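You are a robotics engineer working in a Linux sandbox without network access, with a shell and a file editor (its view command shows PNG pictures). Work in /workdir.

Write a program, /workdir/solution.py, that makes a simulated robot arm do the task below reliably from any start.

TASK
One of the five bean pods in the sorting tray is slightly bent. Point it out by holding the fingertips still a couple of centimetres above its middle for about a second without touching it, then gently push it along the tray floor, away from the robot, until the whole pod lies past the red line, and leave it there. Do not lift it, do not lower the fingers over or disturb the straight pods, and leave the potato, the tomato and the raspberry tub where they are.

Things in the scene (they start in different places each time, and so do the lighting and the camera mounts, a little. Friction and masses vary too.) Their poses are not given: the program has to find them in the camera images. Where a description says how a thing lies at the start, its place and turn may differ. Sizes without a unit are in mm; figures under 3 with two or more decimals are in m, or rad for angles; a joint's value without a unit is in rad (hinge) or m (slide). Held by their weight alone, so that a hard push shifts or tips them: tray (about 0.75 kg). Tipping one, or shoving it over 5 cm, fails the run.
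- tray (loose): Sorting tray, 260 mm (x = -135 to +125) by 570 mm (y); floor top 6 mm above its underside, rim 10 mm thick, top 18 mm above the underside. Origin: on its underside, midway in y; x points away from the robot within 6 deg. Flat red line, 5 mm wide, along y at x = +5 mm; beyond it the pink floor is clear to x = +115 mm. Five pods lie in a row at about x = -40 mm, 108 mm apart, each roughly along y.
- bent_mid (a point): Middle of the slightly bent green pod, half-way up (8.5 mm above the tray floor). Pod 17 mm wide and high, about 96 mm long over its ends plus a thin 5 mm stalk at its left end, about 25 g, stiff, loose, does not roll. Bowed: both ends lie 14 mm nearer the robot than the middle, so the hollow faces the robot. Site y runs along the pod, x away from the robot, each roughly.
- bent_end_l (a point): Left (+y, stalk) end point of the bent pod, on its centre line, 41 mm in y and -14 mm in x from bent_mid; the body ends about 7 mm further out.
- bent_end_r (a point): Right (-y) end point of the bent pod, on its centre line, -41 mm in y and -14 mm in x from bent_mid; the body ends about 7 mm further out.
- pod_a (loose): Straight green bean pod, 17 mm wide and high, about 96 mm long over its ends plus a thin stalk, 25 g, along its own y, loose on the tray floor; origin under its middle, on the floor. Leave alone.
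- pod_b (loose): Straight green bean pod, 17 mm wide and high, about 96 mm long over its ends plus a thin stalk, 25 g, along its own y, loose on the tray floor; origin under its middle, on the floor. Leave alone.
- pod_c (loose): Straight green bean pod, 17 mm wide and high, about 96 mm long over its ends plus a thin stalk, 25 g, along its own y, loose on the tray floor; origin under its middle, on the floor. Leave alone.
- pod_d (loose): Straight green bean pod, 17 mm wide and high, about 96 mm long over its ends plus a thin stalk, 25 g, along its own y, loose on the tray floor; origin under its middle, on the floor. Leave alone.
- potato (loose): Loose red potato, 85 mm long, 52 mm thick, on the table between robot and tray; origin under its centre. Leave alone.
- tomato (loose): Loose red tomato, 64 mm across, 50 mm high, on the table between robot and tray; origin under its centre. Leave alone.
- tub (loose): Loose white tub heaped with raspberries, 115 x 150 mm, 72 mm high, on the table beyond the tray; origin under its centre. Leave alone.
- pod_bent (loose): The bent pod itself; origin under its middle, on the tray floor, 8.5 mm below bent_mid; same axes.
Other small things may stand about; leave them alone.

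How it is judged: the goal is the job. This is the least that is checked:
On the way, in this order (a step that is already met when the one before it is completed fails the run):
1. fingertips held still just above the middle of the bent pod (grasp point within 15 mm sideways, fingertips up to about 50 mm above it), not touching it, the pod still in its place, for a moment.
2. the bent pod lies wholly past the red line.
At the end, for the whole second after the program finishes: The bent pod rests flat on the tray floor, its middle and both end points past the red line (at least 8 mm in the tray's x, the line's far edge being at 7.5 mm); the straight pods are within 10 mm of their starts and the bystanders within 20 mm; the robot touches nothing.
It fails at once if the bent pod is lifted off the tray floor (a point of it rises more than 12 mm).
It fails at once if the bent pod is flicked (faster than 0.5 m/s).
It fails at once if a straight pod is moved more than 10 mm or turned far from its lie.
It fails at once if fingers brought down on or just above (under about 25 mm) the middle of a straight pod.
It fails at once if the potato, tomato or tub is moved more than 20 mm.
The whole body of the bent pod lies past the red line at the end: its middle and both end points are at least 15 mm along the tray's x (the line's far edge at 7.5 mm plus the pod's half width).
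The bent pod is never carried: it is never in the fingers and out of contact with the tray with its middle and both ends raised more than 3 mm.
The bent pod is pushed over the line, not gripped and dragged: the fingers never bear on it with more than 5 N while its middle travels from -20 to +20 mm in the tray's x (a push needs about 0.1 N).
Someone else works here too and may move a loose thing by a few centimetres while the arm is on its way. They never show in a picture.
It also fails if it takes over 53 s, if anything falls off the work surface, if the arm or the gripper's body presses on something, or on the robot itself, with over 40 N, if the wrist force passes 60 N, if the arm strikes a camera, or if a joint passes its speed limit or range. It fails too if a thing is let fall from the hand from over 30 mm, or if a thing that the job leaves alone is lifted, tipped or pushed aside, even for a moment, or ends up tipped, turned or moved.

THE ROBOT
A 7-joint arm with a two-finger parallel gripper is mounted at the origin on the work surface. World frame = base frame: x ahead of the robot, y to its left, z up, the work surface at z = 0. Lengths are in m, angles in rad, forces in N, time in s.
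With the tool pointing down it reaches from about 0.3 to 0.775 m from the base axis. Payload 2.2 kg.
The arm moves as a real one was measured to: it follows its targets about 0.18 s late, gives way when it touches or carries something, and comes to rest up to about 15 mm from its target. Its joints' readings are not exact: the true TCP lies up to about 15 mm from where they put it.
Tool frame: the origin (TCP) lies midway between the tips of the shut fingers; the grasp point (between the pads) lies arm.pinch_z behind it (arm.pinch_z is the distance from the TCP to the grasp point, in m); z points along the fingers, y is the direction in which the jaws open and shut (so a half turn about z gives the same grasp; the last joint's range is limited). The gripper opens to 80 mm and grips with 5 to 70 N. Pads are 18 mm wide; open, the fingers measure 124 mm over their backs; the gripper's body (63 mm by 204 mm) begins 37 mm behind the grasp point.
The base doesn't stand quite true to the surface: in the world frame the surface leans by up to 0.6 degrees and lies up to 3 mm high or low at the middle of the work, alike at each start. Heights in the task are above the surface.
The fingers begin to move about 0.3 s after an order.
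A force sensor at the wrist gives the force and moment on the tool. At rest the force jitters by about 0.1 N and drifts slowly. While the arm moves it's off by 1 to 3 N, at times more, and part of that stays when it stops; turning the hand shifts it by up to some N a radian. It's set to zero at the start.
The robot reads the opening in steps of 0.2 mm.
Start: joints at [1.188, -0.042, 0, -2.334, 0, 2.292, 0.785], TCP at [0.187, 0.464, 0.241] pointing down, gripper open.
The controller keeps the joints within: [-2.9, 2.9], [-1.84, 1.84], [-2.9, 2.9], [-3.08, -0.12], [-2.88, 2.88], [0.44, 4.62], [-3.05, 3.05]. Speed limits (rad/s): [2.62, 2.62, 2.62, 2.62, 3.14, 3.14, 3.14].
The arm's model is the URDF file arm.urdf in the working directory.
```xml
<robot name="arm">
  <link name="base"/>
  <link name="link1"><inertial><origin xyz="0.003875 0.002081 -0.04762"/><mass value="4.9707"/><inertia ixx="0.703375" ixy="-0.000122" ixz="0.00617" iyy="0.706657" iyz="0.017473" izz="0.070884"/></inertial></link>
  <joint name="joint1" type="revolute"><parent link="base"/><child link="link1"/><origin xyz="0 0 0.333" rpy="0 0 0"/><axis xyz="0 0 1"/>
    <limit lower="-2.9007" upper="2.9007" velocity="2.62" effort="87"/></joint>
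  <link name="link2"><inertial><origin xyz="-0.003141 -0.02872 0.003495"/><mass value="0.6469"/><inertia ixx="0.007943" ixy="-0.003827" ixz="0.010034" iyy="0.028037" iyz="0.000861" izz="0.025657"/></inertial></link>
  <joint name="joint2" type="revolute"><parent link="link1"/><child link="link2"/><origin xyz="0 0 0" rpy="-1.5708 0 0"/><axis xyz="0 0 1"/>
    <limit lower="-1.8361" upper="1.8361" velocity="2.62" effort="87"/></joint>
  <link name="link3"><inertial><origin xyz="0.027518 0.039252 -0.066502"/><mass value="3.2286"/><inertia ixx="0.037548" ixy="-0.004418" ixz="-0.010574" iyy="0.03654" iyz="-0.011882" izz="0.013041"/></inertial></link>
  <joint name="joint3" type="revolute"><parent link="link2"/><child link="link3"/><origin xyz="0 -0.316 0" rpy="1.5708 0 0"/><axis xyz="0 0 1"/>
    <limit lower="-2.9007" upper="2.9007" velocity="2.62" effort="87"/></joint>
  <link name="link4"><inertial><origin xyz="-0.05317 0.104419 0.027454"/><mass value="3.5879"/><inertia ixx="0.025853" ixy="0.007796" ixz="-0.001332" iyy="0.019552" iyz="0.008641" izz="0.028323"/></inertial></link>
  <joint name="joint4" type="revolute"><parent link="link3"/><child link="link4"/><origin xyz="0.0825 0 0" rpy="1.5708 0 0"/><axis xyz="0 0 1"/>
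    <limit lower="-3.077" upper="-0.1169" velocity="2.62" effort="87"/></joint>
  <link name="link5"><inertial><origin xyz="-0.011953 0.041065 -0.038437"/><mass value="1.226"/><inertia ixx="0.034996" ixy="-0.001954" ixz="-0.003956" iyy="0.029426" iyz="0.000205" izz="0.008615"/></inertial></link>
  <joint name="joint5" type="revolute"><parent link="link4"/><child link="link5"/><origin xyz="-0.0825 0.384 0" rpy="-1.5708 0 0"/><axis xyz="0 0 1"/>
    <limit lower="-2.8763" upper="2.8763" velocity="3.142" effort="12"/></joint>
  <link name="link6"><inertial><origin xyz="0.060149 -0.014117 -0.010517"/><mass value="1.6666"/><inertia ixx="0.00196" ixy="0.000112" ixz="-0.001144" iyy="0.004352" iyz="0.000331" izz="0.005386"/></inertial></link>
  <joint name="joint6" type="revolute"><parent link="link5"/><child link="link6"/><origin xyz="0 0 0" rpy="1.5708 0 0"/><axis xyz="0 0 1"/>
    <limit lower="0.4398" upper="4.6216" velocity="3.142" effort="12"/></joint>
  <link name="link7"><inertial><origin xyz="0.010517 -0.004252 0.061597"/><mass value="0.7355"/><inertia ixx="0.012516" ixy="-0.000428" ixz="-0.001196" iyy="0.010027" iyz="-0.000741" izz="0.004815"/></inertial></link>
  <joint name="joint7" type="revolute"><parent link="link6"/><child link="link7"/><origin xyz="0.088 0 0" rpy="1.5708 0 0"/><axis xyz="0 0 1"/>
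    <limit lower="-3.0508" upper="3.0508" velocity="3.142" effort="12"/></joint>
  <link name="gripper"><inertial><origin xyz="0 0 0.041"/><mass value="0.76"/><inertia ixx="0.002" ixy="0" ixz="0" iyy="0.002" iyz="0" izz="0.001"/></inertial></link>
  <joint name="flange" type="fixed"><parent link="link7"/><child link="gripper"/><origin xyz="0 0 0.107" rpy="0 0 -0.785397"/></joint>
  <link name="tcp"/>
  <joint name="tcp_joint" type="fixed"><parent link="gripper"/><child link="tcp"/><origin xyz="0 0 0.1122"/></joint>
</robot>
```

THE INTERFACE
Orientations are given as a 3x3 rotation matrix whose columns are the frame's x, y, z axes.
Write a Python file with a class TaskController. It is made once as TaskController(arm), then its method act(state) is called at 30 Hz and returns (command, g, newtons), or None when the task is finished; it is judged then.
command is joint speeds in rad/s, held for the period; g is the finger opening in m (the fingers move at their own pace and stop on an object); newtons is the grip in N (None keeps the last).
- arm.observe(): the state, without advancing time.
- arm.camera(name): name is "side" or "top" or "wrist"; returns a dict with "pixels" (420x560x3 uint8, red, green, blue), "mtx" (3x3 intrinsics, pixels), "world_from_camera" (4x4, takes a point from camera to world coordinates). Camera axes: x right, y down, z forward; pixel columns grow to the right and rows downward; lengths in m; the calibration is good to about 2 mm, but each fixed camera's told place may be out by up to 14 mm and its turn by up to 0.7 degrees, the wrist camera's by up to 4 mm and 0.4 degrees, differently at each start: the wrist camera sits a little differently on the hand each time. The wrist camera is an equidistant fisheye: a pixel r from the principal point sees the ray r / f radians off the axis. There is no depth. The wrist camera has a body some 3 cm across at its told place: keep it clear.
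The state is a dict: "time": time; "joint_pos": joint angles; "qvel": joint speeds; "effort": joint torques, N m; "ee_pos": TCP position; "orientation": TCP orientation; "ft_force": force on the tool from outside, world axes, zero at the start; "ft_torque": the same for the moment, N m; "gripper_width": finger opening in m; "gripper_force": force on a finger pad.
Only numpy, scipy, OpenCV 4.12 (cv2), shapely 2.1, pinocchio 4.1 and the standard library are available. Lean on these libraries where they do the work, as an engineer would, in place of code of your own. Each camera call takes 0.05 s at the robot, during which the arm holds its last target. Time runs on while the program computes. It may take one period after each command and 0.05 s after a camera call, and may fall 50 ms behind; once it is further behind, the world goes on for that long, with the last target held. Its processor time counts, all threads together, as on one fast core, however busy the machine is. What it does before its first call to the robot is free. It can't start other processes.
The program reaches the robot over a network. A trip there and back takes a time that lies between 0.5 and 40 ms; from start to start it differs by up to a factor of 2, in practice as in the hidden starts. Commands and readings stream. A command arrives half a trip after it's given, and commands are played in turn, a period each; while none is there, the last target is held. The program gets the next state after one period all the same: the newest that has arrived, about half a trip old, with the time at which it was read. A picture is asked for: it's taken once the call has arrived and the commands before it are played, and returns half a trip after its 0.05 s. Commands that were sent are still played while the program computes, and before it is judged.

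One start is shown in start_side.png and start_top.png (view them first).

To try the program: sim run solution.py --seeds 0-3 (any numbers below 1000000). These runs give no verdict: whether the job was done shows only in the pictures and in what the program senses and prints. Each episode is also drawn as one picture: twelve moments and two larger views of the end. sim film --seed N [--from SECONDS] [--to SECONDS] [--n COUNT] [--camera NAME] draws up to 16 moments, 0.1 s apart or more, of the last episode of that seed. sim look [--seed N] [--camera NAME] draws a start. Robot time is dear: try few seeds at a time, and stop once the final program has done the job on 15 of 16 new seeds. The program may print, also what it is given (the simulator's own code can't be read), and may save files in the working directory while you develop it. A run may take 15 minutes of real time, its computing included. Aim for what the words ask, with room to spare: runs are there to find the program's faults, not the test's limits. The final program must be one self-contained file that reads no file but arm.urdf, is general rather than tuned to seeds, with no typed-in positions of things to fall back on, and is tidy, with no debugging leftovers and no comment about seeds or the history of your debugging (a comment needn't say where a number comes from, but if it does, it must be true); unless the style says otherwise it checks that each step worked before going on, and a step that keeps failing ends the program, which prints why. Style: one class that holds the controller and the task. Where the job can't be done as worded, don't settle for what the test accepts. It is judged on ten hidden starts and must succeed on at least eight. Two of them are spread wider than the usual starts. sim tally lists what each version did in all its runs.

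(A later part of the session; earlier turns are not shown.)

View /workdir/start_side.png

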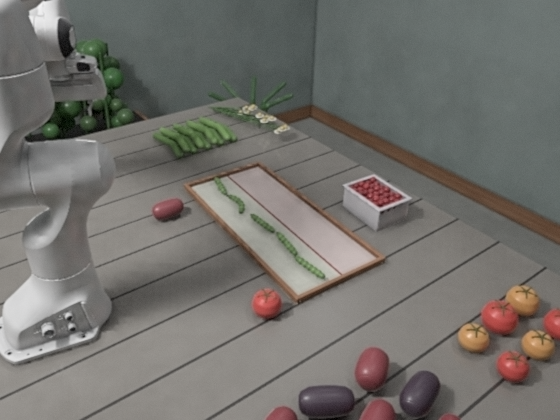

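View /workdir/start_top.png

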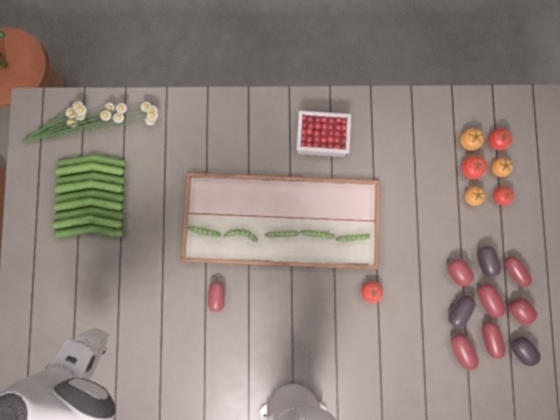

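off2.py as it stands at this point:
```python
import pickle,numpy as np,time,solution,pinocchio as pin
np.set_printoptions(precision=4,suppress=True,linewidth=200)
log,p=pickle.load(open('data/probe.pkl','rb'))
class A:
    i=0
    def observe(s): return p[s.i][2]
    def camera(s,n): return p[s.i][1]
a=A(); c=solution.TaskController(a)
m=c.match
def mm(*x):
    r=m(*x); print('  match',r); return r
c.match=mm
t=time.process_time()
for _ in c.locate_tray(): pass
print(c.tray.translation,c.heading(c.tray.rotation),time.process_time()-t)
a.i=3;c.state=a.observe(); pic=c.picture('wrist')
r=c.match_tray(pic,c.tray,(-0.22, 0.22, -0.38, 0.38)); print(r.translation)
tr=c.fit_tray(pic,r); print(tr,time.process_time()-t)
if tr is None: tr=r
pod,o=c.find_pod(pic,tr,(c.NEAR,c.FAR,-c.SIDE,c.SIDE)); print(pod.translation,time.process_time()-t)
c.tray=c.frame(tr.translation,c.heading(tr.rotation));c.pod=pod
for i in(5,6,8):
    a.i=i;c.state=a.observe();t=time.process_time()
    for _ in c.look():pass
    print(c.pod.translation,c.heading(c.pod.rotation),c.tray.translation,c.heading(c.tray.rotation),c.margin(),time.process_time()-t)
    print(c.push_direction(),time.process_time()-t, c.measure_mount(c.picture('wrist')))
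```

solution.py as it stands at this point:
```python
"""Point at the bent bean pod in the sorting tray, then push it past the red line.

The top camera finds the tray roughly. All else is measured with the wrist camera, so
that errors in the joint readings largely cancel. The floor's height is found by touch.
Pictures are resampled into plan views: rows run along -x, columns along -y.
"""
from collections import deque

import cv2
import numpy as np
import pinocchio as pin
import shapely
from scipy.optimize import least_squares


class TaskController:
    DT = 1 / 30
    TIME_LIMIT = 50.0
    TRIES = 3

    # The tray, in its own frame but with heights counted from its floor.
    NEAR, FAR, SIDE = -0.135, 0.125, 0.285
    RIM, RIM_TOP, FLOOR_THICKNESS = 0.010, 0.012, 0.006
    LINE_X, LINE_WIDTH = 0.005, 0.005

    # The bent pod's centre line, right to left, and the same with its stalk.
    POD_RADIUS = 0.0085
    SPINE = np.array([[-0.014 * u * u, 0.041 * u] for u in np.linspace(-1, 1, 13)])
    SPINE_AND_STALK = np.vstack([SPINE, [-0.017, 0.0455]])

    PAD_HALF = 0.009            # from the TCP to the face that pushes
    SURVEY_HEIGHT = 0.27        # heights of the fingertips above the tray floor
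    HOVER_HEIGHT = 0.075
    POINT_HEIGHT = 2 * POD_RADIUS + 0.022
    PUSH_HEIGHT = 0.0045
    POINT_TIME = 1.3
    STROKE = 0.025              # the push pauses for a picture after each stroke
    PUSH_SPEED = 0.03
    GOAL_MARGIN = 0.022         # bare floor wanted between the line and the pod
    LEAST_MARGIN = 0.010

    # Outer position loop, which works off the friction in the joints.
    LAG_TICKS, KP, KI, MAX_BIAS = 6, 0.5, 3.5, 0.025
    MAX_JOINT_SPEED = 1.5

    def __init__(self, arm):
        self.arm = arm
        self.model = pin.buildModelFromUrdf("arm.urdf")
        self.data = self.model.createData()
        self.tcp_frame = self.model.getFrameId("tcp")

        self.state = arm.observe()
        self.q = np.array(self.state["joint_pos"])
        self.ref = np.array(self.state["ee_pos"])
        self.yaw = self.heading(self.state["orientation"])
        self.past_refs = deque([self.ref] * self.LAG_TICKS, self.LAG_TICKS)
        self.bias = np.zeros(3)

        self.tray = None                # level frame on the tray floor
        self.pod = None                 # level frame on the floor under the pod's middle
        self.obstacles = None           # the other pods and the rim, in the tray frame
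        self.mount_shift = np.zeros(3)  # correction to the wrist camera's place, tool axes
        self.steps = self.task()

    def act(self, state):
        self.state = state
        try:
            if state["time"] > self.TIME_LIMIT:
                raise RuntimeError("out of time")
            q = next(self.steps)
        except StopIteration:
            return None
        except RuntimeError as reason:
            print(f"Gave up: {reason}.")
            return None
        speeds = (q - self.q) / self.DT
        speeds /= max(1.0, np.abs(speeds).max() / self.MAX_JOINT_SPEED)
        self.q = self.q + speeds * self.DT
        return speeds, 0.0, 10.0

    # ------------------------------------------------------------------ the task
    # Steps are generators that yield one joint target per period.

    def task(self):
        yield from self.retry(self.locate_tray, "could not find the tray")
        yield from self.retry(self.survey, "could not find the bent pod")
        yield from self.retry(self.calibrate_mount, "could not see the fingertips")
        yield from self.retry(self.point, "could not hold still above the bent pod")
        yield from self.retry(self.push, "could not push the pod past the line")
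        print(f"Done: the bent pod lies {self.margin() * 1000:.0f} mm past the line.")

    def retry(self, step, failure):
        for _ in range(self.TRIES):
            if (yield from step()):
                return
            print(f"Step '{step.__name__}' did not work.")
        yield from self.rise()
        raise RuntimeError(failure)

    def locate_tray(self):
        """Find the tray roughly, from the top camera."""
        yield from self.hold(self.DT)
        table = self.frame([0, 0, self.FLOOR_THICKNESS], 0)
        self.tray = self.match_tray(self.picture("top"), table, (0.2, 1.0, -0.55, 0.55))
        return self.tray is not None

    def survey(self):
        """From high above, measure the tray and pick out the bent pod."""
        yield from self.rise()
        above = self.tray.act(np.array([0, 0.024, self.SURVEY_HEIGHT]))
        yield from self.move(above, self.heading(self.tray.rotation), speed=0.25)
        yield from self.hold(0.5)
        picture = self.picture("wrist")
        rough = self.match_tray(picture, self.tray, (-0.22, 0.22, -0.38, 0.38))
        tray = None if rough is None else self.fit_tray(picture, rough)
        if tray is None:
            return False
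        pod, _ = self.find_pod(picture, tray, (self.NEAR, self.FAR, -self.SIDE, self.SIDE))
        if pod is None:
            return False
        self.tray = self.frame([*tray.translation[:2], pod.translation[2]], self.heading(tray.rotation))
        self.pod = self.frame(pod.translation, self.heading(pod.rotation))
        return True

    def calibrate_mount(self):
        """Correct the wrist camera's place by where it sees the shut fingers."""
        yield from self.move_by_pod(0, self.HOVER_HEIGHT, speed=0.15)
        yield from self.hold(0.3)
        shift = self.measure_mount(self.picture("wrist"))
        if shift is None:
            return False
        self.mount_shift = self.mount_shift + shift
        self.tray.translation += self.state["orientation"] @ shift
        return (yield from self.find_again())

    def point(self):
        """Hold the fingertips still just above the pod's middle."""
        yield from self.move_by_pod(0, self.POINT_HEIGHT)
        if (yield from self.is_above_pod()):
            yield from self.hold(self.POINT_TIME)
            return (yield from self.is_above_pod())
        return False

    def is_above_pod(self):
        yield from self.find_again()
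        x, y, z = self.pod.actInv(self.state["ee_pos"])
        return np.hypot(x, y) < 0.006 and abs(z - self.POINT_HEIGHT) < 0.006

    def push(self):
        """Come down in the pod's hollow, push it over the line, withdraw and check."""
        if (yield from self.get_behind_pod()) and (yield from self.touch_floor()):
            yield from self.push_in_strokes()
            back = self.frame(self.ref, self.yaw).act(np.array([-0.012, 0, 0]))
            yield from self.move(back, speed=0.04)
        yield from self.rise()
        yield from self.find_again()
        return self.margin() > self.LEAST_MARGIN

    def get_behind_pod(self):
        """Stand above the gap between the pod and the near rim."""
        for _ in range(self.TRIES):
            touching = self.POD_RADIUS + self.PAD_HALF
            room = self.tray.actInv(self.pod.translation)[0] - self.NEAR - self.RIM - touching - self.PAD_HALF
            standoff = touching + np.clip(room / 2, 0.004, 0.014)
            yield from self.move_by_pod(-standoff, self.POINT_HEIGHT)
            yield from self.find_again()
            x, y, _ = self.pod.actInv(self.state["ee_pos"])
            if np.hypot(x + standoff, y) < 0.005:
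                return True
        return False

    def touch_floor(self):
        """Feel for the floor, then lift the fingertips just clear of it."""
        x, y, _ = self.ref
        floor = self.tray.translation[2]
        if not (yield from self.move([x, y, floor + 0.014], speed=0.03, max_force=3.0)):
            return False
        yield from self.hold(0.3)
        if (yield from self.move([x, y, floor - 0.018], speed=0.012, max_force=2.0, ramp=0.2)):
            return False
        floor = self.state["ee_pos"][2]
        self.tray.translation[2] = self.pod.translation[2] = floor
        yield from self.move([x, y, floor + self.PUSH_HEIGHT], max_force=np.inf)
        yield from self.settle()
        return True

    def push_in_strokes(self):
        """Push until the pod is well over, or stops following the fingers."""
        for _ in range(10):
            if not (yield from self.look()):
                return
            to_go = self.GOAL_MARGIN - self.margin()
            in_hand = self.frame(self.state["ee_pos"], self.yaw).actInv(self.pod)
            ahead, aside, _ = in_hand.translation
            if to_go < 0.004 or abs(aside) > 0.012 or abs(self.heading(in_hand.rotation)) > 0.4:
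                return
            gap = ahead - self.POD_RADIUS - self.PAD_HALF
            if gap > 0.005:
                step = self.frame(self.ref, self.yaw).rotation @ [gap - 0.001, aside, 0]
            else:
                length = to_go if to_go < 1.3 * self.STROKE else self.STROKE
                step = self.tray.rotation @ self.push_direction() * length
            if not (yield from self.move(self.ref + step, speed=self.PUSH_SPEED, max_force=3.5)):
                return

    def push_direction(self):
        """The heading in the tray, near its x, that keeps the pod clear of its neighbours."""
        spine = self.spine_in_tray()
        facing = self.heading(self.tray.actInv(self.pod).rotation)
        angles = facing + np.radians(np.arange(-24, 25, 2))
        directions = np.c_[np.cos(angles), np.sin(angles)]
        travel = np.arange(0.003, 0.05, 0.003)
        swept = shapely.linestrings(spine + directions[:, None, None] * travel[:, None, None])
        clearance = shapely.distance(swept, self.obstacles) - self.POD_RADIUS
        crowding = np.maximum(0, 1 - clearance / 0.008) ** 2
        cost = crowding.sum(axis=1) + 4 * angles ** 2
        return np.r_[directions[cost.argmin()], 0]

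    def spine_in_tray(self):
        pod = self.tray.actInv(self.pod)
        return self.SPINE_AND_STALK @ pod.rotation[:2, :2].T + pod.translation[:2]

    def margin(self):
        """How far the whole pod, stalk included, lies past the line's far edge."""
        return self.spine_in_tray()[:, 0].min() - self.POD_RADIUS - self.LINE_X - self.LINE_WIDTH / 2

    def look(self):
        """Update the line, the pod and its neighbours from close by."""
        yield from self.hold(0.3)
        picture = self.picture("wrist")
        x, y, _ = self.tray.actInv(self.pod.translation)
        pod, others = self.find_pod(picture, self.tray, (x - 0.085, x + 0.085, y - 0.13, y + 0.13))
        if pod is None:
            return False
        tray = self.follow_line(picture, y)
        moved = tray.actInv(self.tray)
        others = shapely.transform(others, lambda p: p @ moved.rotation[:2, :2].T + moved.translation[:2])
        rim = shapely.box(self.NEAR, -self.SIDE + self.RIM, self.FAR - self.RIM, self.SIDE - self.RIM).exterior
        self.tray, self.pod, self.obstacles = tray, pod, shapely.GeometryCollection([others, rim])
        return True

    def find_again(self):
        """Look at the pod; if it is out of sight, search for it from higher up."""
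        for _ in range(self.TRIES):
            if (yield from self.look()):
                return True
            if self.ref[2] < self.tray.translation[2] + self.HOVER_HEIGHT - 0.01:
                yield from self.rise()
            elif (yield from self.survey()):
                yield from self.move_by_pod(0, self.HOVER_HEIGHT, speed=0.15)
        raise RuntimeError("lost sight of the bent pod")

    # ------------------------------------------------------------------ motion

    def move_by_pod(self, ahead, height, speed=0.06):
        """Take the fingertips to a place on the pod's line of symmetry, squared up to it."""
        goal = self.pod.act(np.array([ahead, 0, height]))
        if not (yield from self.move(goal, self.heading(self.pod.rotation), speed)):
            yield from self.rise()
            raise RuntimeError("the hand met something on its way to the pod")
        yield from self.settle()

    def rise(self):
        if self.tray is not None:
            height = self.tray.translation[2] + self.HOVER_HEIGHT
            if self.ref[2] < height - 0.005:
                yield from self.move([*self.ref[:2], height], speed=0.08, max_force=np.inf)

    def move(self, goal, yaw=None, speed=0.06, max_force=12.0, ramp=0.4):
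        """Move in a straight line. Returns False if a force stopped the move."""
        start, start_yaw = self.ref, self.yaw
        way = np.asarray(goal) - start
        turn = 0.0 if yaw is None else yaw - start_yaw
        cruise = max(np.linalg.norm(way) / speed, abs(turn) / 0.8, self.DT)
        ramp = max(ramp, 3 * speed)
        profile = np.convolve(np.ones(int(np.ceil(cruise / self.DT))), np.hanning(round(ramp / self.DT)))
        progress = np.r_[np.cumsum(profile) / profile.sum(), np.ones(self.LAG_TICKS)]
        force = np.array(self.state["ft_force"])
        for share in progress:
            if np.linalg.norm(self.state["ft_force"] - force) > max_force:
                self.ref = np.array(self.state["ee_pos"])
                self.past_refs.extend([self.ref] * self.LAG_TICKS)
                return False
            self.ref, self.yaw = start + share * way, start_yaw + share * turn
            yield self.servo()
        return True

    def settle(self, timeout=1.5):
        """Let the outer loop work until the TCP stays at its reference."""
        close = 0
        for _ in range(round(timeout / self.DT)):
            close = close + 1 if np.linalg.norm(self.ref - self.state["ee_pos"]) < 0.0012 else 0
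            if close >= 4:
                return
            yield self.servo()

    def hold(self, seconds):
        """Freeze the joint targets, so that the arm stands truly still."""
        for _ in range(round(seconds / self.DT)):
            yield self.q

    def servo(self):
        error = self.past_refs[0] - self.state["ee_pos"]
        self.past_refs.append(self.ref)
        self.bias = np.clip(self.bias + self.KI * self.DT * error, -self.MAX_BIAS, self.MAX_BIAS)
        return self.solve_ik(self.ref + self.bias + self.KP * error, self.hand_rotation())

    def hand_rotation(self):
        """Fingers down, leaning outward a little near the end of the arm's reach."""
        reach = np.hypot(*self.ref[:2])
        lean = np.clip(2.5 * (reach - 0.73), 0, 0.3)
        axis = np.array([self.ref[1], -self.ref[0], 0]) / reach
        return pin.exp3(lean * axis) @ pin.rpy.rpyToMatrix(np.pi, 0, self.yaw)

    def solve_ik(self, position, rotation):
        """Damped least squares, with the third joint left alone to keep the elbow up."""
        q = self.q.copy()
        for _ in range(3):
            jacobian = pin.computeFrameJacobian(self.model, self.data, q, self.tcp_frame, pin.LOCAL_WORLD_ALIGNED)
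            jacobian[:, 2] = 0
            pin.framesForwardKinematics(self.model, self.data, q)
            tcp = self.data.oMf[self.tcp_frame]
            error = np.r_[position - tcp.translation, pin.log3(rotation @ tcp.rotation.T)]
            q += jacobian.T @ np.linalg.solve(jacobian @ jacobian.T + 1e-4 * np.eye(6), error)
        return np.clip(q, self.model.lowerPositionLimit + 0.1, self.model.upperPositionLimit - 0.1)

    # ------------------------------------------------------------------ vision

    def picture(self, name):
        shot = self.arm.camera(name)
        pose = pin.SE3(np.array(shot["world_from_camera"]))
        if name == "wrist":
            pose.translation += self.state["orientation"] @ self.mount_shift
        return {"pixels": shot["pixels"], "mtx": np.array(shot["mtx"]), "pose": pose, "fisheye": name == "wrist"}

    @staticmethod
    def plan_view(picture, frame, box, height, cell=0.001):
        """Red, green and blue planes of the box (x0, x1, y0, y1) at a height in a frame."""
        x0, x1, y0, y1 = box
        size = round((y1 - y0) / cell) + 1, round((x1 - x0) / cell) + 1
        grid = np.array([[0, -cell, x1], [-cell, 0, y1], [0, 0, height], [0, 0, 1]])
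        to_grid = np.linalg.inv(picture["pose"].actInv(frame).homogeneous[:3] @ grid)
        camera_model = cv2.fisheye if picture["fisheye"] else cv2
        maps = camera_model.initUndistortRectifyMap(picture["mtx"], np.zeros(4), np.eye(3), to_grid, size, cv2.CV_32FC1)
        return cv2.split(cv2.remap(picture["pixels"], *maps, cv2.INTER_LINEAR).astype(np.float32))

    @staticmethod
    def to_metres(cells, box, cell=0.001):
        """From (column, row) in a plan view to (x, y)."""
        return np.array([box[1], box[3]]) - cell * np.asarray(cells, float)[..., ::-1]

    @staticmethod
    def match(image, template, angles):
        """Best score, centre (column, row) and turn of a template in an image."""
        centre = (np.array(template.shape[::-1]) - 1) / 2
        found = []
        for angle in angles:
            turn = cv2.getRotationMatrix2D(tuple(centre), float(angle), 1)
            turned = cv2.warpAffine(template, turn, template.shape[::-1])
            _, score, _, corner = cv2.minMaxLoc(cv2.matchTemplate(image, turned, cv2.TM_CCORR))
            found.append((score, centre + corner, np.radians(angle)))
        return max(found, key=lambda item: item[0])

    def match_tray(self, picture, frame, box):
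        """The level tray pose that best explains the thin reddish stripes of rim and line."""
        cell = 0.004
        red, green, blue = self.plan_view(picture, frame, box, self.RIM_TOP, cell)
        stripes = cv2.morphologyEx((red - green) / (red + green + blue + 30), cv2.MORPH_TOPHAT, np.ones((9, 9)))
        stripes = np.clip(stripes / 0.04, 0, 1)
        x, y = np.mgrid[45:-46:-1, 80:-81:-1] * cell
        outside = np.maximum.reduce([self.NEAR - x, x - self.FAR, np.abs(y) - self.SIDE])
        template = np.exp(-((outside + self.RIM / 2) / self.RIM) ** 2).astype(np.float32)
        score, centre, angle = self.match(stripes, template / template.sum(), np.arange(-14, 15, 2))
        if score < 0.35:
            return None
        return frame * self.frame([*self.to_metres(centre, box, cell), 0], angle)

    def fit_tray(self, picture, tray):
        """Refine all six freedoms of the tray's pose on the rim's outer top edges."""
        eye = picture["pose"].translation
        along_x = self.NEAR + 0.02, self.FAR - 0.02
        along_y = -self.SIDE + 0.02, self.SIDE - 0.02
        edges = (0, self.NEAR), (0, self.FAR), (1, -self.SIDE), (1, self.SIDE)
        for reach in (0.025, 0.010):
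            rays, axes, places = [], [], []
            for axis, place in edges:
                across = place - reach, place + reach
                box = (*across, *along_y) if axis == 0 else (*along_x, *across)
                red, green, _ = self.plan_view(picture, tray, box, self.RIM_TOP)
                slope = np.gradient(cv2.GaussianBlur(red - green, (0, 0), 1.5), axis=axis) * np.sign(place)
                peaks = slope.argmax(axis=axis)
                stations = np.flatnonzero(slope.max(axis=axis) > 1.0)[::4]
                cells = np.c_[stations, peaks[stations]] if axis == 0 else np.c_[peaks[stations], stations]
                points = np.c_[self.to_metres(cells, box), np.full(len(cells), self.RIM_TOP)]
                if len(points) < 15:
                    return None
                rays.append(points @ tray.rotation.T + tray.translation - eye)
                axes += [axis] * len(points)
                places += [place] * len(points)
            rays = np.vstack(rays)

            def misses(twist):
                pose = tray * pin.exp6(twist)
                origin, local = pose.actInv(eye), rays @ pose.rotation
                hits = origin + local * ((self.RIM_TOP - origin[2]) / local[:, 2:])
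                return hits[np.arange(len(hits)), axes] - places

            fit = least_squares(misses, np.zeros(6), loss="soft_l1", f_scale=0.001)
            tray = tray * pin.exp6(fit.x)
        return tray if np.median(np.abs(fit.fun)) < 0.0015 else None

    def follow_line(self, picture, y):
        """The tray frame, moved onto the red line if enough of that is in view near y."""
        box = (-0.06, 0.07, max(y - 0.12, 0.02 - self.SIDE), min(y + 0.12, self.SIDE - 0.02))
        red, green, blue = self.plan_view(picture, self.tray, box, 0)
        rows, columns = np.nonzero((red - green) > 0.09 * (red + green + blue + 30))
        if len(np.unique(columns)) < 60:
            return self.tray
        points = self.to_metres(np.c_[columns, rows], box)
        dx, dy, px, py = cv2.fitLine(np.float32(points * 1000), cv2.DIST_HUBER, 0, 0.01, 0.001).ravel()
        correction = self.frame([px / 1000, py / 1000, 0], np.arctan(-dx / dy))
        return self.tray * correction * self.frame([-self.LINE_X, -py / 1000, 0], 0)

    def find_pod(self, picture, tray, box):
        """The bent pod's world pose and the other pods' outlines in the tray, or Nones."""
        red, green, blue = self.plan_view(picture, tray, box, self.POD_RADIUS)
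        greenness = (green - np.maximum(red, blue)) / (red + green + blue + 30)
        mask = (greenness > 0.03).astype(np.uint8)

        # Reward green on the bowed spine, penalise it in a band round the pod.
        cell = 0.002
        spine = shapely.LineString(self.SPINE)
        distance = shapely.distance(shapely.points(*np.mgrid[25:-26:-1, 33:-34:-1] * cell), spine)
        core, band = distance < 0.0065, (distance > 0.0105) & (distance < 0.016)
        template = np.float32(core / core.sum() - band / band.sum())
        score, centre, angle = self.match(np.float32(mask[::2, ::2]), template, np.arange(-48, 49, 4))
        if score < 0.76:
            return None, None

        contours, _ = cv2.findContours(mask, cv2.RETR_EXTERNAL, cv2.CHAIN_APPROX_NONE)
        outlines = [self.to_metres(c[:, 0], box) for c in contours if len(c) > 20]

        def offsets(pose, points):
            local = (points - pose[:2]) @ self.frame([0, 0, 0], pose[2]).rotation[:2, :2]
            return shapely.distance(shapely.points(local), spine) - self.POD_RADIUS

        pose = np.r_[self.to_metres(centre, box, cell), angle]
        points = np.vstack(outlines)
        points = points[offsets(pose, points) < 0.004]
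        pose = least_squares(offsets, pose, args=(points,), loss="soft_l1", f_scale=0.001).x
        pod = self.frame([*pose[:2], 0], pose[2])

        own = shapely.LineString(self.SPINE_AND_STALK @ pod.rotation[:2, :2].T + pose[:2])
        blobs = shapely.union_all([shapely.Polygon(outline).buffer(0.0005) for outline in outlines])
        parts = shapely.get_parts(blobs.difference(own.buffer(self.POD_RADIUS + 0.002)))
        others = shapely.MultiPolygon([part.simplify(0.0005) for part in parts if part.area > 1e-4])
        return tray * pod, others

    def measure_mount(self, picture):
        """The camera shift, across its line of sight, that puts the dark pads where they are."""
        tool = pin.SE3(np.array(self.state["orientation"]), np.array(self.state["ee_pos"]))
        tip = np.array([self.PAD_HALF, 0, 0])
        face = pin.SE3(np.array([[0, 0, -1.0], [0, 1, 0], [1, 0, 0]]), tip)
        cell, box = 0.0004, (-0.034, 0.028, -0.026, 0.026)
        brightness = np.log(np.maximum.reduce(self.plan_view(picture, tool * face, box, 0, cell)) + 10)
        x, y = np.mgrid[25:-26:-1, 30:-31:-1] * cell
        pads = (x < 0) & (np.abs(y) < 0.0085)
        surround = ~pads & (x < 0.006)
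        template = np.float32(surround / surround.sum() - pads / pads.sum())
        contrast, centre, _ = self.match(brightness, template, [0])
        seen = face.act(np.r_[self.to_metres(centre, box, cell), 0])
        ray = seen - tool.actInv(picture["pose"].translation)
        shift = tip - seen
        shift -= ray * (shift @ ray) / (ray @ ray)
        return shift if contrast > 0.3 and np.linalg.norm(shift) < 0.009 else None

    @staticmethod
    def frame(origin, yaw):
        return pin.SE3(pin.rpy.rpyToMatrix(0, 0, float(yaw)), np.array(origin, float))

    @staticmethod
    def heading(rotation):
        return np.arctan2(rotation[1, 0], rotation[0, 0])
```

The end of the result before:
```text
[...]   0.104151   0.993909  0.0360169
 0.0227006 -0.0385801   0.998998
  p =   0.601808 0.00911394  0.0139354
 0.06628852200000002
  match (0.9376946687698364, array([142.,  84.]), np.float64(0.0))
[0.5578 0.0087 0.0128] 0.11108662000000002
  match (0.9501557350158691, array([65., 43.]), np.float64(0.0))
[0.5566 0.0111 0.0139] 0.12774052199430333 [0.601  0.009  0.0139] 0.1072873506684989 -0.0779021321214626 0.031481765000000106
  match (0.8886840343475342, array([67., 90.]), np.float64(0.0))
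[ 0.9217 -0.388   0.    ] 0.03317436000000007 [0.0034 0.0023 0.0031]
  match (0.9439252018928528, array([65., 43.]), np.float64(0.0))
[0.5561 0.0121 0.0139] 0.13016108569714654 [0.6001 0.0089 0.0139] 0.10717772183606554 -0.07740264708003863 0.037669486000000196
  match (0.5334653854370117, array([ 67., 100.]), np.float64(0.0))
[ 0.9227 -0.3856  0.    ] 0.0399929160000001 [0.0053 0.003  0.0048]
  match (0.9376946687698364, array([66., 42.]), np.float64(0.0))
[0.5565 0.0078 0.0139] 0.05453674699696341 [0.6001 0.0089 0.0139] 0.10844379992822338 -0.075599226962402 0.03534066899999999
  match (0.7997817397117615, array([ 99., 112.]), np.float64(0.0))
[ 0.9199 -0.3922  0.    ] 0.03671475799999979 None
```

```bash
cd /workdir; cat > viz.py <<'E'
import numpy as np,cv2,shapely
def overlay(c,pic,k=3):
    x,y,_=c.tray.actInv(c.pod.translation); box=(x-.05,x+.07,y-.1,y+.1); cell=.001/k
    im=np.clip(np.dstack(c.plan_view(pic,c.tray,box,c.POD_RADIUS,cell)[::-1])*1.4,0,255).astype(np.uint8).copy()
    def P(p): p=np.array(p); return np.int32(np.round(np.c_[box[3]-p[:,1],box[1]-p[:,0]]/cell))
    sp=c.spine_in_tray()
    cv2.polylines(im,[P(shapely.LineString(sp).buffer(.0085).exterior.coords),P(sp)],False,(255,0,0),1)
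    for g in shapely.get_parts(c.obstacles.geoms[0]): cv2.polylines(im,[P(g.exterior.coords)],True,(0,0,255),1)
    cv2.polylines(im,[P([[.005,-.3],[.005,.3]])],False,(0,255,255),1)
    h=c.tray.actInv(c.frame(c.state['ee_pos'],c.yaw))
    cv2.polylines(im,[P([h.act(np.array([a,b,0]))[:2] for a,b in[(.009,.013),(.009,-.013),(-.009,-.013),(-.009,.013)]])],True,(255,0,255),1)
    return im
E
cat >> off2.py <<'E'
import viz,cv2
ims=[]
for i in(3,5,6,8):
    a.i=i;c.state=a.observe()
    for _ in c.look():pass
    ims.append(viz.overlay(c,c.picture('wrist'),4))
cv2.imwrite('m.png',np.vstack([np.hstack(ims[:2]),np.hstack(ims[2:])]))
E
python3 off2.py >/dev/null
```

View /workdir/m.png

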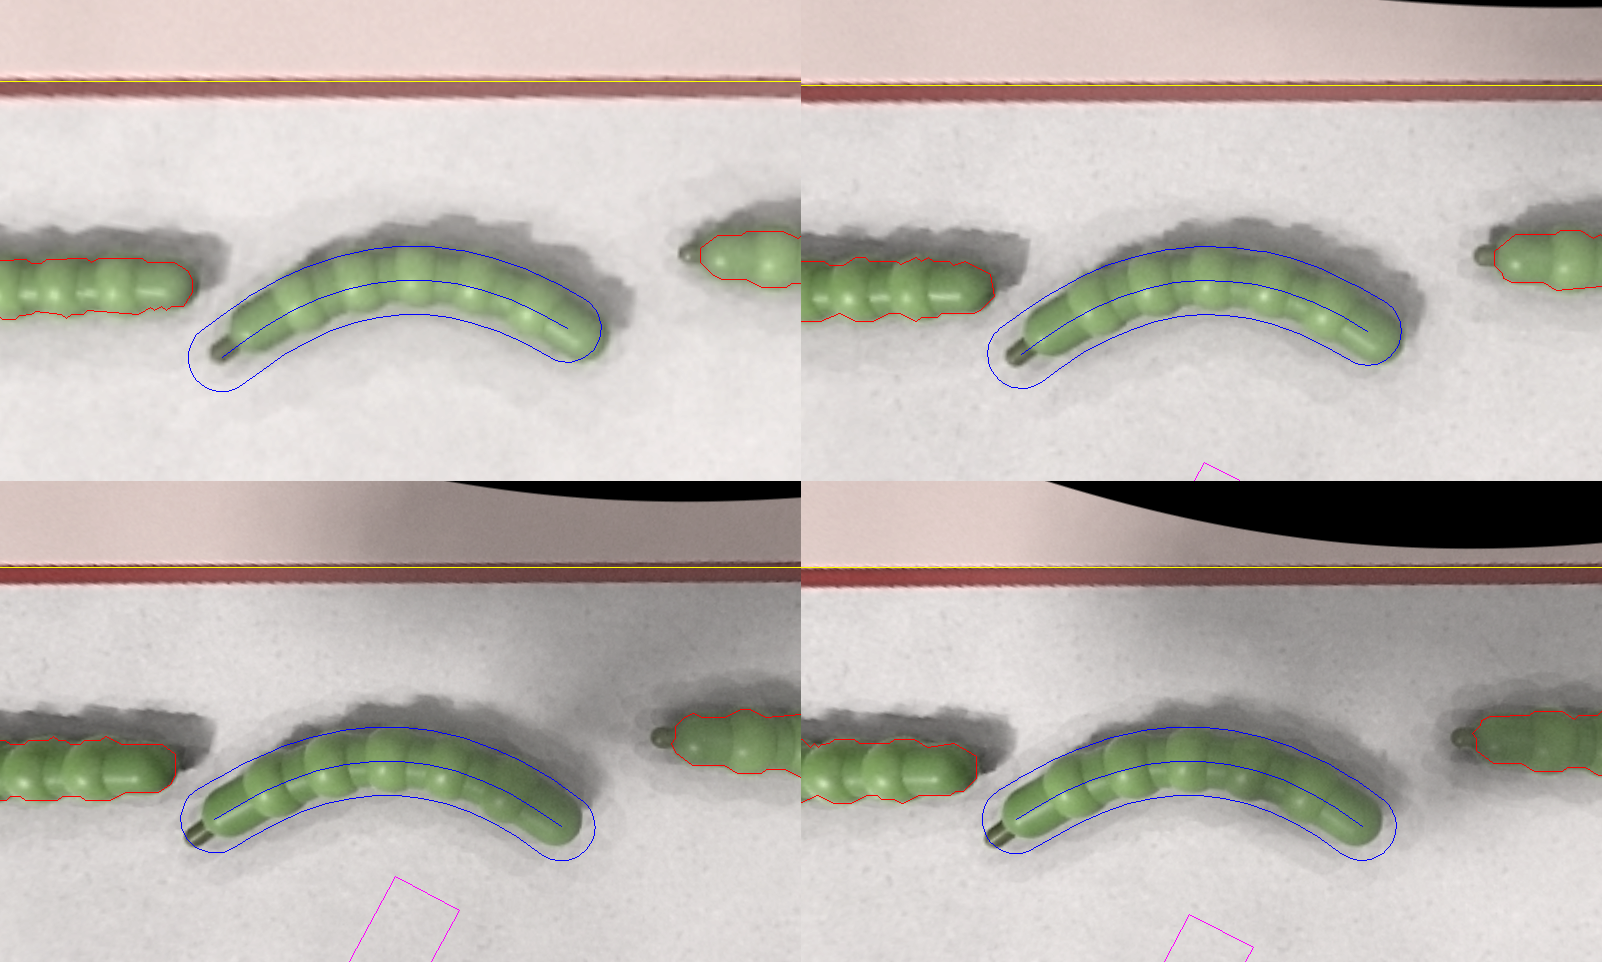

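```bash
cd /workdir; python3 - <<'E'
s=open('solution.py').read()
a=s.index('        red, green, blue = self.plan_view(picture, tray, box, self.POD_RADIUS)')
b=s.index('    def measure_mount')
s=s[:a]+'''        red, green, blue = self.plan_view(picture, tray, box, self.POD_RADIUS)
        total = red + green + blue + 30
        bodies = np.uint8(green - np.maximum(red, blue) > 0.025 * total)
        with_stalks = np.uint8((green - blue > 0.03 * total) & (red - green < 0.025 * total))

        # Reward green on the bowed spine, penalise it in a band round the pod.
        cell = 0.002
        spine = shapely.LineString(self.SPINE)
        distance = shapely.distance(shapely.points(*np.mgrid[25:-26:-1, 33:-34:-1] * cell), spine)
        core, band = distance < 0.006, (distance > 0.010) & (distance < 0.016)
        template = np.float32(core / core.sum() - band / band.sum())
        score, centre, angle = self.match(np.float32(bodies[::2, ::2]), template, np.arange(-48, 49, 4))
        if score < 0.76:
            return None, None

        def misses(guess, points):
            x, y, yaw, radius = guess
            local = (points - [x, y]) @ self.frame([0, 0, 0], yaw).rotation[:2, :2]
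            taper = 1 - 0.15 * (local[:, 1] / self.SPINE[-1, 1]) ** 2
            return shapely.distance(shapely.points(local), spine) - radius * taper

        guess = np.r_[self.to_metres(centre, box, cell), angle, self.POD_RADIUS]
        points = np.vstack(self.outlines(bodies, box))
        points = points[misses(guess, points) < 0.005]
        x, y, yaw, _ = least_squares(misses, guess, args=(points,), loss="soft_l1", f_scale=0.0015).x
        pod = self.frame([x, y, 0], yaw)

        own = shapely.LineString(self.SPINE_AND_STALK @ pod.rotation[:2, :2].T + [x, y])
        blobs = shapely.union_all([shapely.Polygon(o).buffer(0.0002) for o in self.outlines(with_stalks, box)])
        parts = shapely.get_parts(blobs.difference(own.buffer(self.POD_RADIUS + 0.002)))
        others = shapely.MultiPolygon([part.simplify(0.0005) for part in parts if part.area > 2e-4])
        return tray * pod, others

    def outlines(self, mask, box):
        contours, _ = cv2.findContours(mask, cv2.RETR_EXTERNAL, cv2.CHAIN_APPROX_NONE)
        return [self.to_metres(contour[:, 0], box) for contour in contours if len(contour) > 20]

'''+s[b:]
s=s.replace("np.arange(-24, 25, 2)","np.arange(-20, 21, 2)").replace("clearance / 0.008","clearance / 0.006").replace("4 * angles ** 2","6 * angles ** 2")
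open('solution.py','w').write(s)
E
python3 off2.py
cat > tail.py <<'E'

import pickle, time as _t, os
np.set_printoptions(precision=1,suppress=True,linewidth=200)
_B=TaskController
class TaskController(_B):
    def __init__(s,arm):
        s.log=[];s.pics=[];s.looks=[];s.sc=0
        super().__init__(arm)
    def say(s,*a): print('%.1f'%s.state['time'],*a)
    def act(s,st):
        r=super().act(st); s.log.append((st,s.ref.copy(),s.bias.copy()))
        if r is None:
            pickle.dump((s.log,s.pics,s.looks),open('data/run_%d.pkl'%(_t.time()*1000),'wb'))
        return r
    def match(s,*a):
        r=_B.match(*a); s.sc=round(r[0],2); return r
    def picture(s,n):
        p=super().picture(n); s.pics.append((p,s.state)); return p
    def match_tray(s,*a):
        r=super().match_tray(*a); s.say('match_tray',s.sc,None if r is None else r.translation*1e3); return r
    def fit_tray(s,*a):
        r=super().fit_tray(*a); s.say('fit',None if r is None else (r.translation*1e3,np.degrees(pin.rpy.matrixToRpy(r.rotation)))); return r
    def measure_mount(s,*a):
        r=super().measure_mount(*a); s.say('mount',s.sc,None if r is None else r*1e3); return r
    def push_direction(s):
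        r=super().push_direction(); s.say('  dir %.0f'%np.degrees(np.arctan2(r[1],r[0]))); return r
    def touch_floor(s):
        z=s.tray.translation[2]; r=yield from super().touch_floor(); s.say('touch',r,'dz %.1f'%((s.tray.translation[2]-z)*1e3)); return r
    def look(s):
        r=yield from super().look()
        if r:
            p=s.tray.actInv(s.pod); h=s.pod.actInv(s.state['ee_pos'])
            s.say('look',s.sc,'pod',p.translation[:2]*1e3,'%.1f'%np.degrees(s.heading(p.rotation)),'tcp',h*1e3,'clr %.1f'%(1e3*(shapely.LineString(s.spine_in_tray()).distance(s.obstacles)-.0085)),'F',s.state['ft_force'])
            s.looks.append((len(s.pics)-1,s.tray.copy(),s.pod.copy(),s.obstacles,s.yaw))
        else: s.say('look FAIL',s.sc)
        return r
E
cat solution.py tail.py > dev.py; sim run dev.py --seeds 1,6 || sim run dev.py --seeds 6
```

View /workdir/m.png

```text
  match (0.754709780216217, array([130., 105.]), np.float64(0.10471975511965978))
[0.58  0.03  0.006] 0.10471975511965978 0.034880066000000154
  match (0.5034525394439697, array([103.,  50.]), np.float64(0.0))
[0.6032 0.0003 0.006 ]
  R =
  0.994302  -0.103229 -0.0265805
  0.104151   0.993909  0.0360169
 0.0227006 -0.0385801   0.998998
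  p =   0.601808 0.00911394  0.0139354
 0.069961312
  match (1.0, array([142.,  84.]), np.float64(0.0))
[0.5588 0.0051 0.0129] 0.11110804900000004
  match (1.0, array([63., 43.]), np.float64(0.0))
[0.5574 0.0083 0.0139] 0.08902349627808998 [0.601  0.009  0.0139] 0.10652011968095007 -0.07562182095141198 0.03054887500000003
  match (0.8886840343475342, array([67., 90.]), np.float64(0.0))
[ 0.9455 -0.3256  0.    ] 0.03200462999999987 [0.0034 0.0023 0.0031]
  match (1.0, array([64., 43.]), np.float64(0.0))
[0.5566 0.0098 0.0139] 0.09148321237489382 [0.6001 0.0089 0.0139] 0.10677804489868845 -0.07540829593982407 0.03195658400000001
  match (0.5334653854370117, array([ 67., 100.]), np.float64(0.0))
[ 0.9344 -0.3564  0.    ] 0.033314085999999854 [0.0053 0.003  0.0048]
  match (0.982758641242981, array([64., 43.]), np.float64(0.0))
[0.5566 0.0101 0.0139] 0.09270501065504949 [0.6001 0.0089 0.0139] 0.10813436442303626 -0.07545423952243038 0.03367895399999998
  match (0.7997817397117615, array([ 99., 112.]), np.float64(0.0))
[ 0.9343 -0.3565  0.    ] 0.03507957699999986 None
  match (0.982758641242981, array([67., 42.]), np.float64(0.0))
  match (1.0, array([63., 43.]), np.float64(0.0))
  match (1.0, array([64., 43.]), np.float64(0.0))
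  match (0.9862068891525269, array([64., 43.]), np.float64(0.0))
seed 1: ran (33.07 s)
  peaks (forces smoothed over 0.04 s; joint_speed as a share of its limit): {'wrist_N': 5.21, 'joint_speed': 0.22}
  printed:
    0.0 match_tray 0.76 [580.  30.   6.]
    3.8 match_tray 0.76 [603.7  -3.7   6. ]
    3.8 fit (array([603.1,   3.1,  13.2]), array([-1.5, -1.6,  5.7]))
    7.6 mount 0.98 [3.4 2.3 3.1]
    7.9 look 1.0 pod [-43.3   9.6] -1.0 tcp [ 1.  -4.2 78.1] clr 5.9 F [-0.7 -0.  -0. ]
    11.0 look 0.97 pod [-43.   10.8] -1.8 tcp [ 1.1 -0.9 37.5] clr 5.6 F [-0.4 -0.2  0.1]
    12.7 look 0.96 pod [-42.9  10.6] -1.8 tcp [ 1.1 -0.8 37.5] clr 5.9 F [-0.4  0.   0.2]
    15.6 look 1.0 pod [-43.5  11.9] -1.4 tcp [-31.8  -0.6  38.8] clr 6.4 F [-0.4 -0.  -0.1]
    20.4 touch True dz 2.4
    20.7 look 1.0 pod [-42.6  11.7] -1.1 tcp [-31.9  -0.7   4.9] clr 4.9 F [-0.4 -0.2  0. ]
    22.1 look 0.97 pod [-41.4  11.6] -0.4 tcp [-21.7  -0.2   2.8] clr 2.0 F [-0.3  0.   0. ]
    22.1   dir -20
    23.9 look 0.96 pod [-15.8   5.6] 0.4 tcp [-20.7  -2.5   4.2] clr 2.0 F [-0.6  0.2  0.1]
    23.9   dir -4
    25.6 look 0.97 pod [8.7 3.4] 0.4 tcp [-20.6  -1.8   4. ] clr 2.0 F [-0.5  0.1  0.2]
    25.6   dir 0
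    27.4 look 0.99 pod [33.1  4.3] 0.7 tcp [-20.3  -2.2   4.1] clr 2.0 F [-0.5 -0.1  0.1]
    27.4   dir 1
    29.0 look 0.97 pod [54.6  5. ] 1.2 tcp [-20.1  -2.    3.8] clr 2.0 F [-0.5 -0.1  0.1]
    31.7 look 1.0 pod [56.2  3.2] 0.4 tcp [-36.7  -0.4  75.7] clr 50.3 F [-0.7 -0.2  0.2]
    Done: the bent pod lies 23 mm past the line.
seed 6: ran (33.04 s)
  peaks (forces smoothed over 0.04 s; joint_speed as a share of its limit): {'wrist_N': 4.27, 'joint_speed': 0.3}
  printed:
    0.0 match_tray 0.73 [ 664. -134.    6.]
    4.5 match_tray 0.73 [ 676. -150.    6.]
    4.5 fit (array([ 674.7, -144.6,   17.1]), array([-1.7, -1.5, -1.1]))
    7.4 mount 1.45 [ 3.7 -1.   2.3]
    7.8 look 0.97 pod [-48.6 113. ] 7.2 tcp [-2.5 -7.6 77.2] clr 1.8 F [ 0.2 -0.1  0.1]
    10.8 look 0.96 pod [-48.7 114.1] 6.4 tcp [ 1.  -0.9 38.3] clr 1.7 F [-0.  -0.3  0.2]
    12.4 look 0.95 pod [-48.8 114.1] 6.4 tcp [ 1.1 -0.8 38.3] clr 1.5 F [-0.  -0.3  0.2]
    15.1 look 0.97 pod [-49.4 115.7] 6.9 tcp [-32.4  -0.8  38.9] clr 1.6 F [ 0.3 -0.2  0.2]
    19.9 touch True dz 2.4
    20.2 look 0.96 pod [-48.8 116. ] 6.9 tcp [-32.6  -1.3   5. ] clr 1.7 F [ 0.1 -0.1  0.3]
    21.7 look 0.92 pod [-46.4 116.4] 7.3 tcp [-21.    1.1   2. ] clr 1.9 F [ 0.2 -0.3  0.2]
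    21.7   dir 1
    23.5 look 0.95 pod [-19.1 117. ] 8.0 tcp [-20.8  -0.    4.3] clr 2.0 F [ 0.3 -0.3  0.4]
    23.5   dir -6
    25.2 look 0.96 pod [  5.7 117.2] 8.5 tcp [-20.7  -2.4   4. ] clr 2.0 F [ 0.1 -0.1  0.3]
    25.2   dir -1
    27.0 look 0.96 pod [ 30.9 117. ] 10.0 tcp [-20.4  -2.5   4.1] clr 2.0 F [ 0.2 -0.1  0.1]
    27.0   dir -0
    29.0 look 0.96 pod [ 61.4 118. ] 11.4 tcp [-20.4  -3.5   3.7] clr 2.0 F [ 0.  -0.4  0. ]
    31.7 look 0.99 pod [ 63.5 116.1] 11.5 tcp [-38.    0.9  75.5] clr 41.8 F [ 0.1  0.  -0.1]
    Done: the bent pod lies 22 mm past the line.
seed 1 drawn, picture: /workdir/pics/film_3_1.png
seed 6 drawn, picture: /workdir/pics/film_3_6.png
2 run
```

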